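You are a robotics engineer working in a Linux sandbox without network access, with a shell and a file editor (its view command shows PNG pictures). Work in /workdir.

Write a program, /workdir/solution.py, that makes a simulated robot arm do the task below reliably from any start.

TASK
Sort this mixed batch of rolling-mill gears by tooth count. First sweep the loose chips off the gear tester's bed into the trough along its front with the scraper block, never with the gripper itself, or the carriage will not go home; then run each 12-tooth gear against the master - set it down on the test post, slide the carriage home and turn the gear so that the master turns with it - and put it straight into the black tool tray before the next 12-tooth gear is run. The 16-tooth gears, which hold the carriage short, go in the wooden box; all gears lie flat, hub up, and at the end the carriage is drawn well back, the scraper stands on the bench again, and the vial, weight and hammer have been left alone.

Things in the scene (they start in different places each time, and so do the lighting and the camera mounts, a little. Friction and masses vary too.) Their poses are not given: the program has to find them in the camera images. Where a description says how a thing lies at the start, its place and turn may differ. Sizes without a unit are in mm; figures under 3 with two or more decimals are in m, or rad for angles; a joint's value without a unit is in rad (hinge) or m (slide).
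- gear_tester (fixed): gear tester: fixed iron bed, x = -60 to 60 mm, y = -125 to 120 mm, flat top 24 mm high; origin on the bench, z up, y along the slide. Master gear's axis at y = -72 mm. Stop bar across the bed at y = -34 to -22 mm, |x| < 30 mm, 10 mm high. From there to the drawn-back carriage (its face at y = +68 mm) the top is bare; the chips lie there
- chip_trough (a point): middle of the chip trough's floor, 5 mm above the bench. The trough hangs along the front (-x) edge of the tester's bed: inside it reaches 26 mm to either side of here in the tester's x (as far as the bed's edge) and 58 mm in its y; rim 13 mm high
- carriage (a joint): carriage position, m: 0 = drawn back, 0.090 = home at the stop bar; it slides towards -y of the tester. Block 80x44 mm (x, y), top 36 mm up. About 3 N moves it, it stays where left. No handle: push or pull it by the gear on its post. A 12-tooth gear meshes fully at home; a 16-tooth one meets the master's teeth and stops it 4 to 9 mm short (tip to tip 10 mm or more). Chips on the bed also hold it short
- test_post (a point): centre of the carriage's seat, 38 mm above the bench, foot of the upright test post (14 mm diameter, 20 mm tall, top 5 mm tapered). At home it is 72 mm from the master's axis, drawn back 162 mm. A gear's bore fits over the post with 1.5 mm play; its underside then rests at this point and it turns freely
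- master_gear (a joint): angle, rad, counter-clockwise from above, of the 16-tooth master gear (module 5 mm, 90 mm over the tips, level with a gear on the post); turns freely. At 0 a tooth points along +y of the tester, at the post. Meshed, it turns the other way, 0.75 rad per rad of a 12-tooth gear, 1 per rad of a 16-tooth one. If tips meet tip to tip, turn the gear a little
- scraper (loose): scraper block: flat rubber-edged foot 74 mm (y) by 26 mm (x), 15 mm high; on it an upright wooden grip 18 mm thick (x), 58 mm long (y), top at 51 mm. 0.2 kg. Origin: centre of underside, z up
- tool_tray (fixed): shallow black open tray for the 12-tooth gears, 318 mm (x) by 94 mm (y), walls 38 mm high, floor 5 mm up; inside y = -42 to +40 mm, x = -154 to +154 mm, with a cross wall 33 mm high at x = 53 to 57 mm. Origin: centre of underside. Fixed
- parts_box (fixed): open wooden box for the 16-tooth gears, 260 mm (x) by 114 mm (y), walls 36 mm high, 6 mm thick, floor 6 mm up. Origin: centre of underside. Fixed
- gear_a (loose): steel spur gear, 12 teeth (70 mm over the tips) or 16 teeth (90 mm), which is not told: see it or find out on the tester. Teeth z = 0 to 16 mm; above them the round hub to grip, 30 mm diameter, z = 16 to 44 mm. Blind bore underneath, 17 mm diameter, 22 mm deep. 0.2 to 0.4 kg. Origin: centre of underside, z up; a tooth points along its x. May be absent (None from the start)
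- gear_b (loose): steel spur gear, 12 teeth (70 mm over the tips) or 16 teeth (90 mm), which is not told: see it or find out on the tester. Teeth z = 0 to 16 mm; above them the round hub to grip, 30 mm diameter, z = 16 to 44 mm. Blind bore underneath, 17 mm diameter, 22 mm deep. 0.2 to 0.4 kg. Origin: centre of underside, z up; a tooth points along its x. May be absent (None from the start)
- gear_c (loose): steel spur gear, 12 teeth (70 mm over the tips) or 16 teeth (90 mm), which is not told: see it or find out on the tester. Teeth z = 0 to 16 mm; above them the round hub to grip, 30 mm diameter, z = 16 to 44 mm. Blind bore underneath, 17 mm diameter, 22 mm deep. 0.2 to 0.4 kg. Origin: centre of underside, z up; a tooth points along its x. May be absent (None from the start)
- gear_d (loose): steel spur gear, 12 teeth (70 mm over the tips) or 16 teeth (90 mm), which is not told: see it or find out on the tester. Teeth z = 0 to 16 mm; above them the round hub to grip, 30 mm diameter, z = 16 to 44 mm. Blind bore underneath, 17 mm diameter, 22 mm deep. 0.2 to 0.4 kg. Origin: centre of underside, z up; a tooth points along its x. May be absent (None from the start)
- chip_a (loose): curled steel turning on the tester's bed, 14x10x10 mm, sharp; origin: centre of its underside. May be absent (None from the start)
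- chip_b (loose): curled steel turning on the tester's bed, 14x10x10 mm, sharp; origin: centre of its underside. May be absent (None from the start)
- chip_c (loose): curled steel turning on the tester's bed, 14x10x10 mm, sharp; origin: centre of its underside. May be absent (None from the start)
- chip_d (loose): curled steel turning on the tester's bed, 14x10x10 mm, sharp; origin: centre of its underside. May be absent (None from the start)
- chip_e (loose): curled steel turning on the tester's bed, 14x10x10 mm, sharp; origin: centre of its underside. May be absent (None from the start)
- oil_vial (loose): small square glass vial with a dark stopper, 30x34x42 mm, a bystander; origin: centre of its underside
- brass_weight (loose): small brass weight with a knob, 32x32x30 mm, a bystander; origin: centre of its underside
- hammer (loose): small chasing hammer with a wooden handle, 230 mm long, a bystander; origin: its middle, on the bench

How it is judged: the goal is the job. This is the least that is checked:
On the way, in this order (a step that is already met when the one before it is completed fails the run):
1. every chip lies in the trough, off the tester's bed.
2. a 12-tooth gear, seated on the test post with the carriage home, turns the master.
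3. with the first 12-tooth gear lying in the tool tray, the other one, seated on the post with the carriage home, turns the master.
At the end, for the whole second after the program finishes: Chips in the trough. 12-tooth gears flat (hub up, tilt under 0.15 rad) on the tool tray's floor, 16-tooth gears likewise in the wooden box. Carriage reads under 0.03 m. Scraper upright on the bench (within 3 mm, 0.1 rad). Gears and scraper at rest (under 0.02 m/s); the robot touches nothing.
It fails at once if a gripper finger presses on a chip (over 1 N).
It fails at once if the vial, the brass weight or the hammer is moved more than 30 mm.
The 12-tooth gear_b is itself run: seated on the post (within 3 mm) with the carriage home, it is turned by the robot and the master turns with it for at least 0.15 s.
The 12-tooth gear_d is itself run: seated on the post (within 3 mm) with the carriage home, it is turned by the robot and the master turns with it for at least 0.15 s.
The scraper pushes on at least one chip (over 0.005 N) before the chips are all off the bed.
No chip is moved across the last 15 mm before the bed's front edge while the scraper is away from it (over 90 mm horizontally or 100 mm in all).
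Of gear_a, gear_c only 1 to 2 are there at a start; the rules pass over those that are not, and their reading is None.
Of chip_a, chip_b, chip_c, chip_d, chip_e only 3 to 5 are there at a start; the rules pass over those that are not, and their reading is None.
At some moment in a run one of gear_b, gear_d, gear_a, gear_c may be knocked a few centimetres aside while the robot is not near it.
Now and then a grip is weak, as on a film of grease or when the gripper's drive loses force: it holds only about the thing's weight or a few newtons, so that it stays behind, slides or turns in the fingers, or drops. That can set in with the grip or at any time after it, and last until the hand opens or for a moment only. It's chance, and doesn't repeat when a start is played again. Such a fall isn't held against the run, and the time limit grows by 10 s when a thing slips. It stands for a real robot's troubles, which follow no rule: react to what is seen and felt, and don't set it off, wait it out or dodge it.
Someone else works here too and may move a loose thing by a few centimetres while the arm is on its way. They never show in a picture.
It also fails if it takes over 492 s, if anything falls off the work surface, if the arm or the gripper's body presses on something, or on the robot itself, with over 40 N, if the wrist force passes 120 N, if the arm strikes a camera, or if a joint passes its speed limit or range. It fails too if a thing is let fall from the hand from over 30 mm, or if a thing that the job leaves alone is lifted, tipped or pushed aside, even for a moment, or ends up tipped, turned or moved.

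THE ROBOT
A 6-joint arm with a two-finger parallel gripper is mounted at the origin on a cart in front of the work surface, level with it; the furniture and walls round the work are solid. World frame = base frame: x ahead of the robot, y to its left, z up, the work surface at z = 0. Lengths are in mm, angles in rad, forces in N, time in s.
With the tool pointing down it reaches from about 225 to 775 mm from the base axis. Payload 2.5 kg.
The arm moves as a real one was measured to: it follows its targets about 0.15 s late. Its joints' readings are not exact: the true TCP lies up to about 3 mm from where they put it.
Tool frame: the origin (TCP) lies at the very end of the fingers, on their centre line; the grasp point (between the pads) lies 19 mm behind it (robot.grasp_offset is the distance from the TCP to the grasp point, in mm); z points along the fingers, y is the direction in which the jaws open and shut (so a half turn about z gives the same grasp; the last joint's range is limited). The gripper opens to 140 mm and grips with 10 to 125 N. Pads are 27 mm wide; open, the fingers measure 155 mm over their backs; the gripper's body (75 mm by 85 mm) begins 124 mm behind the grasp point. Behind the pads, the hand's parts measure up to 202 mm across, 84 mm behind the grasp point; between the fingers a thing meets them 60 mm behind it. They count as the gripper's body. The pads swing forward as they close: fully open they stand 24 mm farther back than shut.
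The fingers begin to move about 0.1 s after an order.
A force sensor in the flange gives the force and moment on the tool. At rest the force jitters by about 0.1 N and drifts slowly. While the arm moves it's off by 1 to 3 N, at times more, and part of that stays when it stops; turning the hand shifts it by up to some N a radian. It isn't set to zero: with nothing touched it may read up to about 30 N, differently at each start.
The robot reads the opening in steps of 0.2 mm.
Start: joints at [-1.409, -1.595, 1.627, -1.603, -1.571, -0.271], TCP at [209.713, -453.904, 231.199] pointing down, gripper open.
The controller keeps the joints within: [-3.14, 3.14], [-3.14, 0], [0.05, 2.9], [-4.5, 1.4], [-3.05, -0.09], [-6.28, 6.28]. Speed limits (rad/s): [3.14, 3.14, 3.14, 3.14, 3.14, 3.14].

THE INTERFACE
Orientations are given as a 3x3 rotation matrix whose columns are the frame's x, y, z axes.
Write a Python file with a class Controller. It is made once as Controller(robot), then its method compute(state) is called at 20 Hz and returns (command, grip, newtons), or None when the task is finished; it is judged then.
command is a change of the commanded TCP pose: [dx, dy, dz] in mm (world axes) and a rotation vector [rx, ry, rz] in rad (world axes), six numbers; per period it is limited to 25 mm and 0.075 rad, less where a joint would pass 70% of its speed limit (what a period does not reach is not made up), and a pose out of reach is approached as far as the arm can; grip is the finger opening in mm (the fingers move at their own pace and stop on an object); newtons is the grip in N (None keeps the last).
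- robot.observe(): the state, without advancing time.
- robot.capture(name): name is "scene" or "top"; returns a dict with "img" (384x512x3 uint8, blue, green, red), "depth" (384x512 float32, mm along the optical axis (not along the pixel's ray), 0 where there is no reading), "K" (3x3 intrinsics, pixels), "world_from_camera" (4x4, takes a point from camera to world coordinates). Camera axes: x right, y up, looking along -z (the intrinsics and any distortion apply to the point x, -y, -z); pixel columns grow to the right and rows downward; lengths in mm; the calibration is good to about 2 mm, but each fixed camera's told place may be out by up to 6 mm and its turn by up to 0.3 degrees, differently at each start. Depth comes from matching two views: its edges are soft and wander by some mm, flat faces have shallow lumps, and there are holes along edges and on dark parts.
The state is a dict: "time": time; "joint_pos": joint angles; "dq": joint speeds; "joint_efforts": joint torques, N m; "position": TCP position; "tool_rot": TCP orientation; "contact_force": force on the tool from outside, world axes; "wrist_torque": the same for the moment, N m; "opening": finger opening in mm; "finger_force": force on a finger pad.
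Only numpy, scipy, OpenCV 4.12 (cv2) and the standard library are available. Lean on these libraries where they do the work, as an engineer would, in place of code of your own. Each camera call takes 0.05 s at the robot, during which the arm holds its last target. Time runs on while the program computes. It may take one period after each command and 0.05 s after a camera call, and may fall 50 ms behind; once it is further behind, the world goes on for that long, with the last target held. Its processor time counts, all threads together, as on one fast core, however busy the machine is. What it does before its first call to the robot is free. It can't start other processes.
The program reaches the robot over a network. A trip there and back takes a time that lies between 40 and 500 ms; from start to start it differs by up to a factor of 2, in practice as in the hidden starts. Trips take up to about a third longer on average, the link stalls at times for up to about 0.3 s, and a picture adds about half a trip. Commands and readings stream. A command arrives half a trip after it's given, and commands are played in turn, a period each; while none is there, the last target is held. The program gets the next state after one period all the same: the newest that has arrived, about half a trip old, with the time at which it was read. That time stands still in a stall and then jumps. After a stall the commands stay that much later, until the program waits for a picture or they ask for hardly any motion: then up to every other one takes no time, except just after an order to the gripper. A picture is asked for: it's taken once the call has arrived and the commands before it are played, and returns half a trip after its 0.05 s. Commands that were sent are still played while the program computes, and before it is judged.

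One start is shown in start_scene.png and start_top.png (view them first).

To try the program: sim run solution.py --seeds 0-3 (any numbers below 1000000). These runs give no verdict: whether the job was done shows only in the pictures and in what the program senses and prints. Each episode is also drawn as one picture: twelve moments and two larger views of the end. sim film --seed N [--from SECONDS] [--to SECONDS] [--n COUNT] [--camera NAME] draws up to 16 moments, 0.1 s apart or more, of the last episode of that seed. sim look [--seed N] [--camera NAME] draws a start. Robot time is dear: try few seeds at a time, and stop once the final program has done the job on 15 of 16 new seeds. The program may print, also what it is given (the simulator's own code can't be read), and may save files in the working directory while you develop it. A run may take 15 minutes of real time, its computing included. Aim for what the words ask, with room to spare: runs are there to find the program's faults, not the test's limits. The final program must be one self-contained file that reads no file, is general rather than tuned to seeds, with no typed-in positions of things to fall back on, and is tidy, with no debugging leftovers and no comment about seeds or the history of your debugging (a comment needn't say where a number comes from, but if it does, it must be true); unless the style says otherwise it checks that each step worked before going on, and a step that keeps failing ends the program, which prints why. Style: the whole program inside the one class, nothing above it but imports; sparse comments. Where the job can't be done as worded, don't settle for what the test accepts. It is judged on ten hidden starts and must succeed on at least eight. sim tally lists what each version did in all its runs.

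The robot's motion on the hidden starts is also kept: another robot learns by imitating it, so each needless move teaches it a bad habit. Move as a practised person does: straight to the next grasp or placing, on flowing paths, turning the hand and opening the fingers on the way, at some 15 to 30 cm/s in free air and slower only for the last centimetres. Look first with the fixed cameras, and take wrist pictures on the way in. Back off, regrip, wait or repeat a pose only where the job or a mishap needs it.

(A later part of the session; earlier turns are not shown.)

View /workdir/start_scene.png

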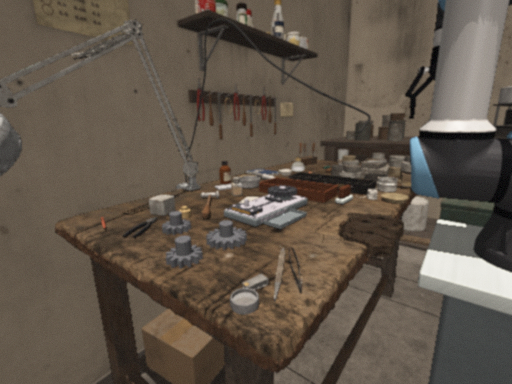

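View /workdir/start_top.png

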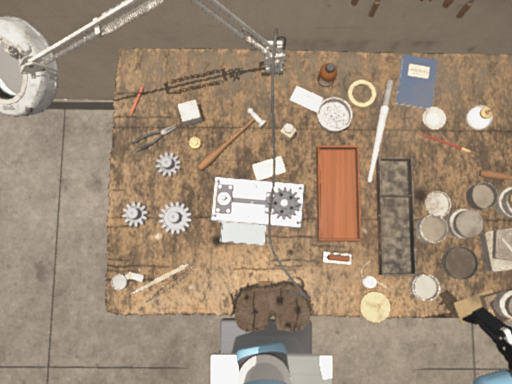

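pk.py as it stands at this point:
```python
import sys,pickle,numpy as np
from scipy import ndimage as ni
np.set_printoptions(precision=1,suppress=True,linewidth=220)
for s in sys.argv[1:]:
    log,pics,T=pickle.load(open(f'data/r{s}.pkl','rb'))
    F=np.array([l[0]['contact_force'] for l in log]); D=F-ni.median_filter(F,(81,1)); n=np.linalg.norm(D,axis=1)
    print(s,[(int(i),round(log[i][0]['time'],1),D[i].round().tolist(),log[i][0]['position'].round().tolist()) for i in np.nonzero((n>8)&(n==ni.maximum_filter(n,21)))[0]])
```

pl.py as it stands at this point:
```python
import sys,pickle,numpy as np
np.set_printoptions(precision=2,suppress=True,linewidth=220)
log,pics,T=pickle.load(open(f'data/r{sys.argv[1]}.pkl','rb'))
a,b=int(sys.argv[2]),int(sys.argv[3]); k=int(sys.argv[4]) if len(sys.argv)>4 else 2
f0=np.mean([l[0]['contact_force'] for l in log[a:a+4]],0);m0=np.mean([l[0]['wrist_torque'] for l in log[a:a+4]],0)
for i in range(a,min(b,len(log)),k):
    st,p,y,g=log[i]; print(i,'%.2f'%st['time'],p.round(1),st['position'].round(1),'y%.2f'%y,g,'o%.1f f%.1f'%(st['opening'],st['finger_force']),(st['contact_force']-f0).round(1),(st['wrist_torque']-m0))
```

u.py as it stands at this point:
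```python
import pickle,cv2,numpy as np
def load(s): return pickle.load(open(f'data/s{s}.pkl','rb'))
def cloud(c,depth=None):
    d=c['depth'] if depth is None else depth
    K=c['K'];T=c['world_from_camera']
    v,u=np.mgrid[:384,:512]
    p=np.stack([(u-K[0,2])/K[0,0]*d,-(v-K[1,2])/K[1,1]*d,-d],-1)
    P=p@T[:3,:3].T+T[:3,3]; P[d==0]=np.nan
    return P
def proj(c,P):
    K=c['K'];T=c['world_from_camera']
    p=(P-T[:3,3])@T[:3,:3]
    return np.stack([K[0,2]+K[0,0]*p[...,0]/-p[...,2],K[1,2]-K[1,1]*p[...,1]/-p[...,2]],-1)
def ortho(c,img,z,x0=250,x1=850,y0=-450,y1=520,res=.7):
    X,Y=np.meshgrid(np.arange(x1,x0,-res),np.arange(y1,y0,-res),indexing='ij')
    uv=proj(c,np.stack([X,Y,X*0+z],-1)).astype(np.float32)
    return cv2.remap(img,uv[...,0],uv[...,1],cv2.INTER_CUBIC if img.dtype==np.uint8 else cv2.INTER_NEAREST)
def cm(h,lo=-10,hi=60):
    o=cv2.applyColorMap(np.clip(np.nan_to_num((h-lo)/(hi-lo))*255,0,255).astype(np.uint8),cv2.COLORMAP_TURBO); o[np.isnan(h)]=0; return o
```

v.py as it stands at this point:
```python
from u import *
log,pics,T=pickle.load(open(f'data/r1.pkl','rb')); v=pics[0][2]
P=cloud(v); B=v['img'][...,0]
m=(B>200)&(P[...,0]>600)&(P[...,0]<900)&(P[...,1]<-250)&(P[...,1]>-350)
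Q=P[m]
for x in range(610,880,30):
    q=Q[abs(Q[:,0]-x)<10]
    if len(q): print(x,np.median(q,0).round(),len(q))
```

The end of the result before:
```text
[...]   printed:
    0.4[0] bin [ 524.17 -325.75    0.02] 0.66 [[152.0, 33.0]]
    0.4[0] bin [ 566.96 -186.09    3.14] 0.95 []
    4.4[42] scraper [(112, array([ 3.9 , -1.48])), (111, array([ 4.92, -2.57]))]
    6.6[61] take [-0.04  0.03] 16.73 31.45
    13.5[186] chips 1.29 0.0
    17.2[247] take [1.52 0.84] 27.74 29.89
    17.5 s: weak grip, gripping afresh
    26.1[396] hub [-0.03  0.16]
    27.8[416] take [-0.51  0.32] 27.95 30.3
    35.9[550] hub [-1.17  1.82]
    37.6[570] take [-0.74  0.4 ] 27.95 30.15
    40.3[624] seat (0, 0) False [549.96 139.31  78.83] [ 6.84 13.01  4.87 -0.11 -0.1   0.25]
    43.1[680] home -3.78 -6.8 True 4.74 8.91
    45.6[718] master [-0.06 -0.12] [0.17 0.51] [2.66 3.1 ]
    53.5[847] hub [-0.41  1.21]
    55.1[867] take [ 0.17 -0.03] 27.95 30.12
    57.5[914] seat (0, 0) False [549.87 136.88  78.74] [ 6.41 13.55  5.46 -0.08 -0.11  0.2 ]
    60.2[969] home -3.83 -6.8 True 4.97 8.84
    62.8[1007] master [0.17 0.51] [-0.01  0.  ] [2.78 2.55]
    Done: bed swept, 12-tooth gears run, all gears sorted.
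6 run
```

```bash
cd /workdir; python3 pk.py 5 6 7 8 9 10; python3 pl.py 7 428 600 3 | cut -c1-140; python3 pl.py 10 245 350 2| cut -c1-140; python3 pl.py 5 706 730 1| cut -c1-140; grep -A22 "seed 10:" data/out_5-10.txt | cut -c1-330
```

```text
5 [(384, 25.6, [3.0, 14.0, 0.0], [587.0, 41.0, 63.0]), (725, 48.3, [-3.0, -1.0, 9.0], [637.0, 298.0, 44.0]), (943, 62.4, [0.0, 11.0, 1.0], [585.0, 42.0, 63.0])]
6 [(197, 15.3, [-5.0, 1.0, 10.0], [434.0, -84.0, 27.0]), (274, 20.9, [-2.0, 0.0, 8.0], [498.0, 345.0, 24.0]), (387, 26.6, [-3.0, 11.0, 4.0], [555.0, 32.0, 63.0]), (702, 45.9, [-2.0, 14.0, 5.0], [557.0, 32.0, 63.0])]
7 [(197, 15.5, [-3.0, 2.0, 9.0], [427.0, -64.0, 27.0]), (518, 35.9, [-8.0, 0.0, 19.0], [586.0, 88.0, 67.0]), (679, 43.9, [2.0, 15.0, -1.0], [582.0, 38.0, 68.0]), (857, 56.5, [-3.0, -0.0, 10.0], [465.0, 245.0, 24.0]), (1125, 72.5, [0.0, 13.0, 1.0], [581.0, 38.0, 63.0])]
8 [(587, 38.6, [0.0, 12.0, 2.0], [571.0, 39.0, 63.0]), (856, 54.8, [-0.0, 10.0, 3.0], [571.0, 39.0, 63.0])]
9 [(179, 13.1, [-4.0, 2.0, 9.0], [430.0, -61.0, 27.0]), (377, 24.2, [-0.0, 11.0, 2.0], [529.0, 49.0, 63.0]), (400, 25.3, [-1.0, -8.0, -0.0], [529.0, 55.0, 63.0]), (565, 36.2, [-2.0, -0.0, 8.0], [457.0, 270.0, 24.0]), (949, 59.3, [-1.0, 11.0, 3.0], [527.0, 49.0, 63.0]), (972, 60.5, [-0.0, -9.0, 0.0], [527.0, 54.0, 63.0])]
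10 [(69, 7.0, [-1.0, 1.0, 9.0], [428.0, -84.0, 27.0]), (183, 13.3, [-6.0, 3.0, 14.0], [428.0, -84.0, 27.0]), (425, 28.2, [-2.0, -1.0, 9.0], [442.0, 384.0, 25.0]), (689, 43.5, [0.0, 12.0, 3.0], [550.0, 45.0, 63.0]), (978, 60.7, [2.0, 12.0, 1.0], [550.0, 45.0, 63.0])]
428 30.50 [590.2 383.5  24. ] [590.4 383.6  63.8] y-1.61 0.0 o62.0 f0.0 [ 0.6  0.4 -1.7] [ 0.16 -0.17  0.  ]
431 31.53 [590.2 383.5  31.7] [590.4 383.5  24.5] y-1.61 0.0 o27.9 f30.0 [-0.6 -0.5  2. ] [-0.15  0.18  0.  ]
434 31.68 [590.2 383.3  54.6] [590.4 383.6  24.5] y-1.61 0.0 o27.9 f30.0 [-0.6 -0.8  1.6] [-0.16  0.18 -0.  ]
437 31.82 [590.  371.4  84.7] [590.4 383.6  24.5] y-1.62 0.0 o27.9 f30.0 [-0.7 -0.4  2.1] [-0.16  0.18 -0.  ]
440 31.96 [589.6 339.7 102.1] [590.4 383.5  24.5] y-1.65 0.0 o27.9 f30.0 [-0.6 -0.4  2. ] [-0.16  0.18 -0.  ]
443 32.11 [588.9 300.1 106. ] [590.  383.4  25.3] y-1.70 0.0 o27.9 f29.4 [-0.1  0.5 -6.1] [ 0.15 -0.17 -0.  ]
446 32.27 [588.3 260.1 106. ] [589.8 383.3  36.8] y-1.75 0.0 o27.9 f29.4 [ 0.   0.7 -8.3] [ 0.14 -0.16 -0.  ]
449 32.43 [587.7 220.2 106. ] [590.  380.   63.6] y-1.80 0.0 o27.9 f29.4 [ 0.   1.7 -6. ] [ 0.35 -0.17 -0.  ]
452 32.58 [587.1 180.2 105.2] [590.  367.1  85.3] y-1.84 0.0 o27.9 f29.4 [-0.7  2.1 -6.9] [ 0.44 -0.17  0.  ]
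455 32.73 [586.6 147.5 100.3] [589.8 336.7 100.4] y-1.86 0.0 o27.9 f29.5 [ 0.5  1.3 -5.3] [ 0.24 -0.19 -0.01]
458 32.88 [586.4 131.6  92. ] [589.3 298.2 105. ] y-1.87 0.0 o27.9 f29.4 [-0.1  1.3 -5.4] [ 0.17 -0.18  0.  ]
461 33.03 [586.3 128.7  85.3] [588.6 256.3 105.7] y-1.87 0.0 o27.9 f29.4 [-0.8  2.7 -5.7] [ 0.16 -0.19 -0.  ]
464 33.19 [586.3 128.6  83.6] [587.9 215.7 105.7] y-1.87 0.0 o27.9 f29.4 [ 0.7  0.7 -7. ] [ 0.18 -0.19 -0.01]
467 33.30 [586.3 128.6  82.2] [587.5 187.6 104.9] y-1.87 0.0 o27.9 f29.4 [ 0.8  0.2 -7.2] [ 0.07 -0.18 -0.01]
470 33.48 [586.3 128.6  80.9] [586.8 148.9  99.2] y-1.87 0.0 o27.5 f32.1 [ 1.2 -0.4 -5.7] [-0.1 -0.1 -0. ]
473 33.58 [586.3 128.6  79.5] [586.4 137.   94.1] y-1.87 0.0 o27.5 f32.1 [ 1.  -0.3 -5.7] [-0.06 -0.19 -0.01]
476 33.78 [586.3 128.6  78.2] [586.1 129.4  85.7] y-1.87 0.0 o27.5 f32.1 [ 0.6  0.1 -5.4] [ 0.09 -0.19 -0.02]
479 33.92 [586.3 128.6  76.8] [586.1 128.8  83.5] y-1.87 0.0 o27.5 f32.1 [ 0.8  0.3 -5.8] [ 0.13 -0.2  -0.02]
482 34.08 [586.3 128.6  75.5] [586.1 128.7  81.9] y-1.87 0.0 o27.5 f32.1 [ 1.2  0.3 -5.2] [ 0.14 -0.2  -0.02]
485 34.23 [586.3 128.6  74.1] [586.1 128.7  80.6] y-1.87 0.0 o27.5 f32.1 [ 0.8  0.4 -4.7] [ 0.14 -0.2  -0.02]
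488 34.38 [586.3 128.6  72.8] [586.1 128.7  79.2] y-1.87 0.0 o27.5 f32.1 [ 0.9  0.1 -5.5] [ 0.14 -0.2  -0.02]
491 34.50 [586.3 128.6  67.8] [586.1 128.6  78.1] y-1.87 0.0 o27.5 f32.1 [ 1.   0.2 -5.5] [ 0.14 -0.2  -0.02]
494 34.68 [586.3 128.6  62.8] [586.1 128.7  76.5] y-1.87 0.0 o27.5 f32.1 [ 0.7  0.3 -5.3] [ 0.14 -0.19 -0.02]
497 34.83 [586.  121.1  62.8] [586.1 128.7  75.1] y-1.87 0.0 o27.5 f32.1 [ 0.2  0.1 -5.5] [ 0.13 -0.19 -0.02]
500 34.98 [585.4 104.9  62.8] [586.1 128.7  73.8] y-1.87 0.0 o27.5 f32.1 [ 0.8  0.1 -5.5] [ 0.13 -0.19 -0.02]
503 35.13 [584.8  88.7  62.8] [586.2 128.7  72. ] y-1.87 0.0 o27.5 f32.1 [ 1.3 -0.2 -5.2] [ 0.13 -0.2  -0.02]
506 35.28 [584.4  78.   63.2] [586.4 128.6  67.3] y-1.87 0.0 o27.5 f34.2 [-4.3 -0.5 20.5] [ 0.08  1.71 -0.01]
509 35.42 [584.4  78.   64.3] [587.6 128.3  66.8] y-1.87 0.0 o27.5 f36.3 [-14.7   4.3  46.7] [ 1.62  5.07 -0.01]
512 35.58 [584.4  78.   64.3] [587.4 119.9  66.7] y-1.87 0.0 o27.5 f36.6 [-17.2   6.6  49.7] [1.93 5.9  0.  ]
515 35.74 [584.4  78.   64.3] [586.7 104.2  66.7] y-1.87 0.0 o27.5 f36.8 [-19.6   5.9  50.8] [1.92 6.39 0.01]
518 35.89 [584.4  78.   64.3] [586.1  88.   66.7] y-1.87 0.0 o27.5 f36.9 [-19.6   4.2  53.3] [1.66 6.7  0.  ]
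521 36.04 [584.4  78.   64.3] [585.6  79.9  66.9] y-1.87 0.0 o27.5 f35.9 [-14.8   4.   38.7] [1.34 4.97 0.02]
524 36.16 [584.4  78.   64.3] [585.5  78.7  67. ] y-1.87 0.0 o27.5 f35.6 [-11.8   3.8  35.6] [1.35 4.23 0.01]
527 36.33 [584.4  78.   64.3] [585.4  78.4  67. ] y-1.87 0.0 o27.5 f35.5 [-11.1   4.3  34.7] [1.34 4.01 0.  ]
530 36.47 [584.4  78.   64.3] [585.5  78.4  67. ] y-1.87 0.0 o27.5 f35.5 [-11.1   4.1  34.7] [1.34 4.   0.  ]
533 36.63 [584.4  78.   64.3] [585.4  78.4  67. ] y-1.87 0.0 o27.5 f35.5 [-11.3   4.   34.7] [ 1.34  3.99 -0.  ]
536 36.78 [584.4  78.   64.3] [585.5  78.4  67. ] y-1.87 0.0 o27.5 f35.5 [-11.    4.5  34.6] [ 1.34  4.   -0.01]
539 36.94 [584.4  78.   64.3] [585.4  78.4  67. ] y-1.87 0.0 o27.5 f35.5 [-11.3   4.1  34.9] [1.34 4.   0.  ]
542 37.08 [584.4  78.   64.3] [585.4  78.4  67. ] y-1.87 0.0 o27.5 f35.5 [-11.5   4.1  34.6] [ 1.34  4.   -0.  ]
545 37.22 [584.4  78.   64.7] [585.4  78.4  67. ] y-1.87 0.0 o27.5 f35.5 [-11.2   4.1  34.7] [ 1.34  4.   -0.  ]
548 37.38 [584.4  78.   65.8] [585.4  78.4  67. ] y-1.87 0.0 o27.5 f35.5 [-11.3   4.1  34.5] [1.34 4.   0.  ]
551 37.52 [584.4  78.   65.8] [585.4  78.4  67. ] y-1.87 0.0 o27.5 f35.5 [-11.4   4.   34.7] [1.34 4.   0.  ]
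554 37.68 [584.4  78.   65.8] [585.5  78.4  67. ] y-1.87 0.0 o27.5 f35.5 [-11.1   4.3  34.7] [ 1.34  4.   -0.  ]
557 37.81 [584.4  78.   65.8] [585.4  78.4  67. ] y-1.87 0.0 o27.5 f35.5 [-11.2   4.3  34.3] [1.34 3.99 0.  ]
560 37.97 [584.4  78.   65.8] [585.2  78.4  67.2] y-1.87 0.0 o27.5 f34.4 [-6.7  3.9 21.9] [ 1.28  2.45 -0.  ]
563 38.12 [584.4  78.   65.8] [585.1  78.4  67.3] y-1.87 0.0 o27.5 f34.0 [-3.8  4.  16.8] [ 1.22  1.57 -0.01]
566 38.28 [584.4  78.   65.8] [585.1  78.4  67.3] y-1.87 0.0 o27.5 f34.0 [-3.4  4.  16.4] [ 1.22  1.44 -0.01]
569 38.42 [584.4  78.   65.8] [585.1  78.4  67.3] y-1.87 0.0 o27.5 f34.0 [-3.6  3.8 16.5] [ 1.21  1.43 -0.01]
572 38.56 [584.4  78.   65.8] [585.1  78.4  67.2] y-1.87 0.0 o27.5 f34.0 [-3.7  3.6 16.2] [ 1.21  1.43 -0.01]
575 38.73 [584.4  78.   65.8] [585.1  78.4  67.3] y-1.87 0.0 o27.5 f34.0 [-3.5  4.  16.1] [ 1.22  1.43 -0.01]
578 38.88 [584.4  78.   65.8] [585.1  78.4  67.3] y-1.87 0.0 o27.5 f34.0 [-3.5  3.9 16.2] [ 1.22  1.43 -0.02]
581 39.03 [584.4  78.   65.8] [585.1  78.4  67.3] y-1.87 0.0 o27.5 f34.0 [-3.6  3.9 16.4] [ 1.21  1.43 -0.01]
584 39.18 [584.4  78.   66.2] [585.1  78.4  67.3] y-1.87 0.0 o27.5 f34.0 [-3.6  3.7 16.6] [ 1.22  1.43 -0.01]
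587 39.32 [584.4  78.   67.3] [585.1  78.4  67.3] y-1.87 0.0 o27.5 f34.0 [-3.5  4.  16.2] [ 1.21  1.43 -0.01]
590 39.49 [584.4  78.   67.3] [585.1  78.4  67.3] y-1.87 0.0 o27.5 f34.0 [-3.5  4.  16.2] [ 1.22  1.43 -0.01]
593 39.63 [584.4  78.   67.3] [585.1  78.4  67.3] y-1.87 0.0 o27.5 f34.0 [-3.5  4.  16.2] [ 1.21  1.43 -0.02]
596 39.79 [584.4  78.   67.3] [585.1  78.4  67.3] y-1.87 0.0 o27.5 f33.9 [-3.5  3.8 15.1] [ 1.21  1.32 -0.01]
599 39.93 [584.4  78.   67.7] [584.9  78.3  67.5] y-1.87 0.0 o27.5 f32.8 [1.5 2.2 2.9] [ 0.77 -0.28 -0.02]
245 16.44 [472.1 272.   29.5] [472.2 272.   59.4] y-4.72 0.0 o62.0 f0.0 [ 0.2  0.1 -0.2] [-0.06  0.03 -0.  ]
247 16.53 [472.1 272.   30.4] [472.2 272.   49.9] y-4.72 0.0 o62.0 f0.0 [-0.1 -0.3  0.1] [-0.05  0.02  0.01]
249 17.35 [472.1 272.   32.2] [472.2 272.1  29.7] y-4.72 0.0 o28.8 f14.6 [0.3 0.1 1.1] [ 0.17 -0.08 -0.  ]
251 17.45 [472.1 272.   29.5] [472.3 272.1  29.7] y-4.72 0.0 o28.8 f14.5 [ 0.1 -0.1  1. ] [ 0.17 -0.08 -0.01]
253 17.54 [472.1 272.   29.5] [472.2 272.1  29.7] y-4.72 42 o28.8 f14.5 [-0.1  0.3  1. ] [ 0.17 -0.07 -0.01]
255 17.62 [472.1 272.   29.5] [472.3 272.1  29.7] y-4.72 42 o28.8 f14.5 [0.1 0.  1.2] [ 0.17 -0.07 -0.01]
257 17.75 [472.1 272.   29.5] [472.1 272.   29.8] y-4.72 0.0 o28.8 f14.3 [ 0.1 -0.6 -2.2] [ 0.05 -0.08 -0.  ]
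259 17.84 [472.1 272.   29.5] [472.  272.   31.2] y-4.72 0.0 o28.8 f13.6 [ 0.4 -0.  -2. ] [-0.02  0.08 -0.01]
261 17.92 [472.1 272.   29.5] [472.2 272.   31.2] y-4.72 0.0 o28.8 f13.8 [ 0.  -0.8  0.1] [-0.09  0.11 -0.01]
263 18.05 [472.1 272.   29.5] [472.1 272.   29.9] y-4.72 0.0 o40.2 f0.0 [ 0.1 -0.5 -1.1] [-0.06  0.04 -0.01]
265 18.14 [472.1 272.   29.5] [472.  272.   29.6] y-4.72 0.0 o42.0 f0.0 [-0.6 -0.3 -1. ] [-0.06  0.04 -0.  ]
267 18.24 [472.1 272.   29.5] [472.1 272.   29.6] y-4.72 0.0 o42.0 f0.0 [-0.2 -0.6 -1.2] [-0.06  0.04  0.  ]
269 18.35 [472.1 272.   30.4] [472.3 272.   29.8] y-4.72 0.0 o27.5 f30.6 [-0.3  0.   2.1] [-0.06  0.15  0.  ]
271 18.45 [472.1 272.   37.2] [472.2 272.   29.7] y-4.72 0.0 o27.5 f30.5 [-0.7 -0.4  2. ] [-0.03  0.17 -0.01]
273 18.55 [472.1 272.   50.9] [472.2 272.   29.7] y-4.72 0.0 o27.5 f30.5 [-0.7 -0.4  1.8] [-0.03  0.17 -0.  ]
275 18.65 [472.2 269.6  70.8] [472.3 272.   29.8] y-4.72 0.0 o27.5 f30.5 [-0.6 -0.2  2. ] [-0.04  0.17 -0.  ]
277 18.74 [472.8 258.7  87.9] [472.3 272.   29.8] y-4.72 0.0 o27.5 f30.5 [-0.4 -0.5  1.9] [-0.03  0.17 -0.  ]
279 18.85 [473.8 238.1  99.7] [472.2 272.   29.8] y-4.72 0.0 o27.5 f30.2 [ 0.6  0.3 -2.5] [ 0.09 -0.19 -0.01]
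281 18.94 [475.2 212.1 105.1] [471.7 271.9  31.2] y-4.72 0.0 o27.5 f30.1 [-0.6 -0.6 -5.7] [-0.07  0.04  0.01]
283 19.02 [476.6 185.5 106. ] [471.6 271.8  36.3] y-4.72 0.0 o27.5 f30.0 [-0.2  0.2 -6.3] [-0.05  0.03 -0.01]
285 19.13 [477.9 158.8 106. ] [471.7 271.6  49.5] y-4.72 0.0 o27.5 f30.0 [-1.   0.6 -6.1] [ 0.01  0.06 -0.02]
287 19.25 [479.3 132.1 106. ] [472.3 267.4  69.8] y-4.72 0.0 o27.5 f30.0 [ 0.3  0.3 -4.7] [ 0.16  0.04 -0.01]
289 19.33 [480.7 105.5 106. ] [472.9 258.6  83.5] y-4.72 0.0 o27.5 f30.0 [-0.2  1.6 -5.1] [ 0.21  0.06 -0.  ]
291 19.43 [482.   78.8 106. ] [474.1 240.1  95.7] y-4.72 0.0 o27.5 f30.1 [ 0.3  1.5 -2.4] [ 0.1   0.05 -0.  ]
293 19.54 [483.4  52.1 106. ] [475.5 214.1 102.8] y-4.72 0.0 o27.5 f30.1 [-0.4  0.2 -3. ] [-0.01  0.04 -0.02]
295 19.62 [484.8  25.5 106. ] [476.6 192.4 104.8] y-4.72 0.0 o27.5 f30.1 [-1.   0.1 -4.4] [-0.07  0.04  0.01]
297 19.73 [486.2  -1.2 106. ] [478.  163.8 105.6] y-4.72 0.0 o27.5 f30.1 [ 0.8  2.2 -5.1] [-0.08  0.02  0.01]
299 19.83 [487.5 -27.8 106. ] [479.3 137.2 105.7] y-4.72 0.0 o27.5 f30.1 [ 0.2  0.7 -2.7] [-0.07  0.03 -0.  ]
301 19.94 [488.9 -54.5 106. ] [480.8 108.4 105.8] y-4.72 0.0 o27.5 f30.1 [-0.  -1.6 -4.7] [-0.07  0.04  0.  ]
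303 20.04 [490.3 -81.2 106. ] [482.2  81.8 105.8] y-4.72 0.0 o27.5 f30.1 [-0.4 -1.  -5.3] [-0.07  0.03  0.01]
305 20.12 [ 491.6 -107.8  106. ] [483.4  59.6 105.8] y-4.72 0.0 o27.5 f30.0 [-0.2  0.5 -5.6] [-0.06  0.04 -0.02]
307 20.23 [ 493.  -134.4  104.4] [484.7  33.  105.8] y-4.72 0.0 o27.5 f30.0 [-1.7  0.3 -5.2] [-0.08  0.04  0.  ]
309 20.35 [ 494.3 -160.    98.8] [486.5  -0.3 105.8] y-4.72 0.0 o27.5 f30.0 [ 1.4 -0.6 -6.8] [-0.08  0.04 -0.  ]
311 20.44 [ 495.2 -177.5   88. ] [487.7 -24.7 105.8] y-4.72 0.0 o27.5 f30.0 [-0.9 -1.7 -5.4] [-0.07  0.04  0.01]
313 20.54 [ 495.6 -184.5   73.2] [489.1 -51.3 105.8] y-4.72 0.0 o27.5 f30.0 [-0.3  0.2 -4.1] [-0.07  0.03  0.01]
315 20.63 [ 495.6 -184.8   60. ] [490.3 -75.7 105.7] y-4.72 0.0 o27.5 f30.0 [ 0.4 -0.6 -6.2] [-0.09  0.05  0.  ]
317 20.74 [ 495.6 -184.8   52.6] [ 491.9 -104.5  105.5] y-4.72 0.0 o27.5 f30.0 [ 1.5 -1.  -5.6] [-0.09  0.04  0.  ]
319 20.84 [ 495.6 -184.8   48.4] [ 493.3 -131.1  103.6] y-4.72 0.0 o27.5 f30.0 [ 0.  -0.6 -4.9] [-0.12  0.03  0.01]
321 20.94 [ 495.6 -184.8   45.6] [ 494.5 -155.4   97.9] y-4.72 0.0 o27.5 f30.0 [ 0.6 -1.3 -3.3] [-0.3   0.03  0.  ]
323 21.02 [ 495.6 -184.8   42.9] [ 495.1 -169.2   90.7] y-4.72 0.0 o27.5 f30.0 [ 0.7 -1.3 -3.8] [-0.37  0.03 -0.01]
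325 21.14 [ 495.6 -184.8   40.1] [ 495.4 -181.2   74.3] y-4.72 0.0 o27.5 f30.0 [-0.5 -0.8 -4.9] [-0.27  0.04 -0.  ]
327 21.24 [ 495.6 -184.8   37.3] [ 495.3 -183.7   62.2] y-4.72 0.0 o27.5 f30.0 [-0.5 -0.8 -5.3] [-0.12  0.04 -0.02]
329 21.34 [ 495.6 -184.8   34.6] [ 495.3 -184.4   54.2] y-4.72 0.0 o27.5 f30.0 [-0.  -0.4 -4.2] [-0.09  0.04  0.  ]
331 21.45 [ 495.6 -184.8   31.8] [ 495.3 -184.6   49. ] y-4.72 0.0 o27.5 f30.0 [ 0.5  0.1 -4.9] [-0.07  0.04 -0.03]
333 21.54 [ 495.6 -184.8   30. ] [ 495.3 -184.7   45.9] y-4.72 0.0 o27.5 f30.0 [ 0.6  0.  -4.8] [-0.07  0.04 -0.01]
335 21.62 [ 495.6 -184.8   30. ] [ 495.3 -184.7   43.7] y-4.72 0.0 o27.5 f30.0 [-0.4  0.  -4.1] [-0.06  0.03 -0.  ]
337 21.75 [ 495.6 -184.8   30. ] [ 495.4 -184.7   39.9] y-4.72 44 o27.5 f30.0 [ 0.3 -0.2 -5.1] [-0.06  0.04 -0.02]
339 21.84 [ 495.6 -184.8   30.9] [ 495.4 -184.7   37.4] y-4.72 44 o27.5 f30.0 [ 0.3 -0.6 -4.8] [-0.06  0.04 -0.02]
341 22.66 [ 495.6 -184.8   37.6] [ 495.6 -184.8   30. ] y-4.72 44 o44.1 f0.0 [-0.  -0.4 -0.8] [-0.06  0.04 -0.01]
343 22.77 [ 495.6 -184.8   51.1] [ 495.6 -184.8   30. ] y-4.72 44 o44.1 f0.0 [ 0.  -0.2 -1. ] [-0.06  0.05 -0.01]
345 22.87 [ 495.6 -184.4   70.5] [ 495.6 -184.8   30. ] y-4.72 62.0 o44.1 f0.0 [ 0.1 -0.4 -1. ] [-0.05  0.04 -0.01]
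347 22.97 [ 494.9 -177.2   86.4] [ 495.6 -184.8   30. ] y-4.72 62.0 o44.1 f0.0 [ 0.3 -0.4 -0.9] [-0.05  0.04 -0.  ]
349 23.06 [ 493.2 -159.9   98. ] [ 495.5 -184.8   30.2] y-4.72 62.0 o44.1 f0.0 [ 0.3 -0.6 -0.6] [-0.06  0.04 -0.01]
706 46.62 [637.4 298.3  24. ] [637.5 298.3  57.5] y-1.67 0.0 o62.0 f0.0 [ 0.3  0.2 -1.3] [ 0.02 -0.02  0.  ]
707 46.67 [637.4 298.3  24. ] [637.5 298.3  52.7] y-1.67 0.0 o62.0 f0.0 [ 0.2 -0.  -0.5] [ 0.01 -0.02  0.  ]
708 46.67 [637.4 298.3  24.9] [637.5 298.3  51.9] y-1.67 0.0 o62.0 f0.0 [-0.3 -0.6 -0.4] [-0.02 -0.03 -0.  ]
709 47.52 [637.4 298.3  27.4] [637.6 298.4  24.4] y-1.67 0.0 o27.9 f30.3 [-0.3  0.4  2.3] [-0.01  0.07 -0.  ]
710 47.58 [637.4 298.3  31.6] [637.6 298.3  24.3] y-1.67 0.0 o27.9 f30.3 [-0.2  0.6  2.2] [-0.02  0.07 -0.  ]
711 47.62 [637.4 298.3  37.5] [637.6 298.3  24.4] y-1.67 0.0 o27.9 f30.3 [-0.3  0.4  2.2] [-0.01  0.07 -0.01]
712 47.68 [637.4 298.3  45. ] [637.6 298.3  24.4] y-1.67 0.0 o27.9 f30.3 [-0.2  0.5  2.1] [-0.01  0.07 -0.01]
713 47.72 [637.4 298.1  54.3] [637.6 298.3  24.4] y-1.67 0.0 o27.9 f30.3 [-0.   0.5  2.2] [-0.01  0.06 -0.01]
714 47.77 [636.9 296.5  65.1] [637.6 298.4  24.3] y-1.66 0.0 o27.9 f30.3 [-0.3  0.3  2. ] [-0.01  0.06 -0.01]
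715 47.83 [635.9 292.7  75.5] [637.6 298.3  24.3] y-1.66 0.0 o27.9 f30.3 [-0.3  0.3  2. ] [-0.01  0.07 -0.01]
716 47.88 [634.5 287.   84.2] [637.6 298.3  24.3] y-1.66 0.0 o27.9 f30.3 [-0.1  0.4  2.1] [-0.01  0.07 -0.01]
717 47.92 [632.4 279.2  91.6] [637.6 298.3  24.3] y-1.65 0.0 o27.9 f30.3 [-0.4  0.3  2. ] [-0.01  0.07 -0.01]
718 47.98 [629.7 268.9  97.6] [637.6 298.3  24.4] y-1.64 0.0 o27.9 f30.2 [0.1 0.8 1.2] [ 0.02 -0.04 -0.  ]
719 48.02 [626.6 256.9 101.9] [637.5 298.3  24.5] y-1.63 0.0 o27.9 f30.0 [ 0.5  0.5 -2.3] [ 0.05 -0.2  -0.01]
720 48.05 [623.3 244.3 104.4] [637.4 298.3  24.5] y-1.62 0.0 o27.9 f29.8 [ 0.2  0.3 -3.9] [ 0.02 -0.04 -0.01]
721 48.08 [619.9 231.5 105.7] [637.2 298.2  25. ] y-1.61 0.0 o27.9 f29.6 [ 0.7  0.8 -4.4] [ 0.02 -0.06 -0.02]
722 48.16 [616.6 218.7 106. ] [637.1 298.2  27.8] y-1.60 0.0 o27.7 f29.4 [ 0.2  0.3 -4.6] [-0.03 -0.06 -0.  ]
723 48.22 [613.2 206.  106. ] [637.  298.2  31.8] y-1.59 0.0 o27.5 f29.4 [ 0.4  0.2 -4.5] [ 0.   -0.08 -0.01]
724 48.27 [609.9 193.2 105.8] [637.  298.2  36.9] y-1.58 0.0 o27.1 f29.3 [ 0.2  0.1 -4.8] [ 0.02 -0.06  0.  ]
725 48.32 [606.5 180.4 105.1] [637.  298.   43.7] y-1.57 0.0 o24.5 f16.1 [-2.3 -1.   8.5] [-0.1   0.34  0.01]
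726 48.38 [604.5 172.7 105.1] [637.  297.1  53.9] y-1.57 0.0 o2.4 f0.0 [ 0.1 -0.  -2.3] [ 0.09 -0.06 -0.  ]
727 48.42 [603.3 168.1 105.1] [636.6 295.   63.3] y-1.57 0.0 o0.0 f0.0 [-1.5  0.8 -2.9] [ 0.12 -0.08 -0.01]
728 48.48 [602.6 165.3 105.1] [635.5 290.6  74.1] y-1.57 0.0 o0.0 f0.0 [-1.1  1.3 -1.9] [ 0.14 -0.08 -0.  ]
729 48.53 [602.2 163.7 105.1] [634.1 284.7  82.4] y-1.57 0.0 o0.0 f0.0 [-0.6  1.1 -0.5] [ 0.17 -0.07 -0.  ]
seed 10: ran (71.68 s, 1.19 s of it while the program computed)
  peaks (forces smoothed over 0.04 s; joint_speed as a share of its limit): {'wrist_N': 71.79, 'joint_speed': 0.48}; upsets: ['gear_d knocked at 19.5 s']
  printed:
    0.4[0] bin [ 524.17 -325.75    0.02] 0.66 [[152.0, 33.0]]
    0.4[0] bin [ 566.96 -186.09    3.14] 0.95 []
    1.5[0] stock {'pose': array([427.98, -85.13,   2.45]), 'z': 0} [(16, array([443., 381.]), 0), (16, array([472.75, 271.55]), 0), (12, array([578.25, 352.05]), 0), (12, array([597.95, 232.45]), 0)]
    1.5[0] survey [551.21  47.26  -0.  ] [-0.35 89.49] {'pose': array([427.98, -85.13,   2.45]), 'z': 0} [-4.24  3.78] [(16, array([443., 381.])), (16, array([472.75, 271.55])), (12, array([578.25, 352.05])), (12, array([597.95, 232.45]))]
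    4.4[42] scraper [(112, array([ 3.9 , -1.48])), (111, array([ 4.92, -2.57]))]
    5.0[42] cap [427.98 -85.13  80.03] [0.   0.   0.03] [-0.31  1.31] [0. 0.] 0.92
    6.6[61] cap [427.83 -83.98  27.33] [ 0.15 -0.15  0.33] [-0.27  1.2 ] [-0.3  1.3] 0.94
    6.6[61] take [-0.04  0.03] 16.73 31.45
    13.0[177] cap [427.58 -83.83  27.33] [-0.1   0.    0.33] [-0.51  1.35] [-0.29  1.25] 0.92
    13.5[186] chips 1.29 0.0
    17.2[247] cap [472.3  272.1   29.86] [0.2  0.12 0.36] [-1.22  2.82] [-0.35  1.23] 0.73
    17.2[247] take [1.52 0.84] 27.74 29.89
    17.5 s: weak grip, gripping afresh
    22.5[339] cap [ 495.6  -184.81   30.05] [0.   0.01 0.05] [-0.8   2.12] [-0.2   0.98] 0.83
    26.1[396] hub [-0.03  0.16]
    27.8[416] cap [441.92 384.05  24.53] [0.24 0.07 0.53] [-1.78  2.27] [-1.33  2.99] 0.65
    27.8[416] take [-0.51  0.32] 27.95 30.3
    32.5[496] cap [ 626.38 -183.84   30.05] [ 0.01 -0.01  0.05] [-1.56  2.46] [-0.91  2.51] 0.79
    35.9[550] hub [-1.17  1.82]
    37.6[570] cap [619.21 347.42  24.41] [0.18 0.13 0.41] [-2.56  2.27] [-2.03  3.24] 0.75
```

```bash
cd /workdir; cat > v.py <<'E'
from u import *
import itertools
for s in range(1,11):
    log,pics,T=pickle.load(open(f'data/r{s}.pkl','rb'))
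    o=[(round(l[0]['opening'],1) if l[0]['finger_force']>1 else None) for l in log]
    print(s,' '.join('|' if k is None else f'{k}x{len(list(g))}' for k,g in itertools.groupby(o)))
import re
ims=[]
for s in range(1,11):
    log,pics,T=pickle.load(open(f'data/r{s}.pkl','rb'))
    a,b=pics[1][2],pics[2][2]; p=pics[2][3]['position']; y=log[pics[2][1]][2]
    P=cloud(a); L=(P[...,:2]-p[:2])@np.array([[np.cos(y),-np.sin(y)],[np.sin(y),np.cos(y)]])
    m=(abs(L)<[22,42]).all(-1)&(abs(P[...,2]-40)<14)&(b['depth']>0)
    d=(b['depth']-a['depth'])[m]; print(s,m.sum(),np.percentile(abs(d),[50,70,90]).round(1),np.median(d).round(1))
    u,v=proj(a,np.r_[p[:2],30]).astype(int)
    D0=a['depth'][v,u]
    ims.append(cv2.resize(np.vstack([x[v-15:v+15,u-15:u+15] for x in (a['img'],b['img'],cm(a['depth'],D0-60,D0+100),cm(b['depth'],D0-60,D0+100))]),None,fx=6,fy=6,interpolation=0))
cv2.imwrite('m0.png',np.hstack(ims))
E
python3 v.py
```

View /workdir/m0.png

```text
1 | 16.7x12 16.5x101 16.7x11 | 27.9x222 | 29.4x1 29.6x13 | 27.9x238 | 27.9x69 | 27.9x83 |
2 | 17.5x3 17.7x9 17.5x5 | 17.5x1 17.7x16 17.3x1 | 16.5x126 | 27.9x237 | 27.9x240 | 27.9x72 | 27.9x75 |
3 | 16.5x127 17.3x1 | 27.9x234 | 27.9x246 | 27.9x14 27.7x53 |
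4 | 16.7x150 | 27.9x223 | 29.0x16 28.6x1 | 27.9x227 | 27.9x80 |
5 | 16.5x127 | 27.9x229 | 27.9x72 | 27.9x13 27.7x1 27.5x1 27.1x1 24.5x1 | 27.9x220 |
6 | 16.5x139 | 27.9x221 | 27.9x224 | 27.9x69 |
7 | 16.5x145 | 27.9x80 | 27.9x40 27.5x303 | 27.9x70 | 29.4x13 | 27.9x218 |
8 | 16.5x125 | 27.9x94 | 27.9x200 | 27.9x200 |
9 | 16.7x124 | 27.9x221 | 27.9x70 | 27.9x69 | 27.9x216 |
10 | 16.7x127 | 28.8x14 29.6x1 | 27.5x71 | 27.9x80 | 27.9x89 28.2x1 28.6x8 27.7x121 | 27.9x210 |
1 115 [2.  3.2 5.6] -0.2
2 69 [ 2.8  5.  10.5] -2.5
3 88 [2.2 3.5 8.1] 0.7
4 155 [1.9 3.  4.9] 1.1
5 89 [2.8 3.9 6.8] -0.3
6 137 [1.7 2.9 5. ] 0.1
7 146 [1.9 2.7 5.8] 0.9
8 51 [2.3 3.9 6.1] -0.1
9 88 [ 5.2  8.8 27.1] 3.8
10 127 [1.7 2.9 4.6] -0.4
```

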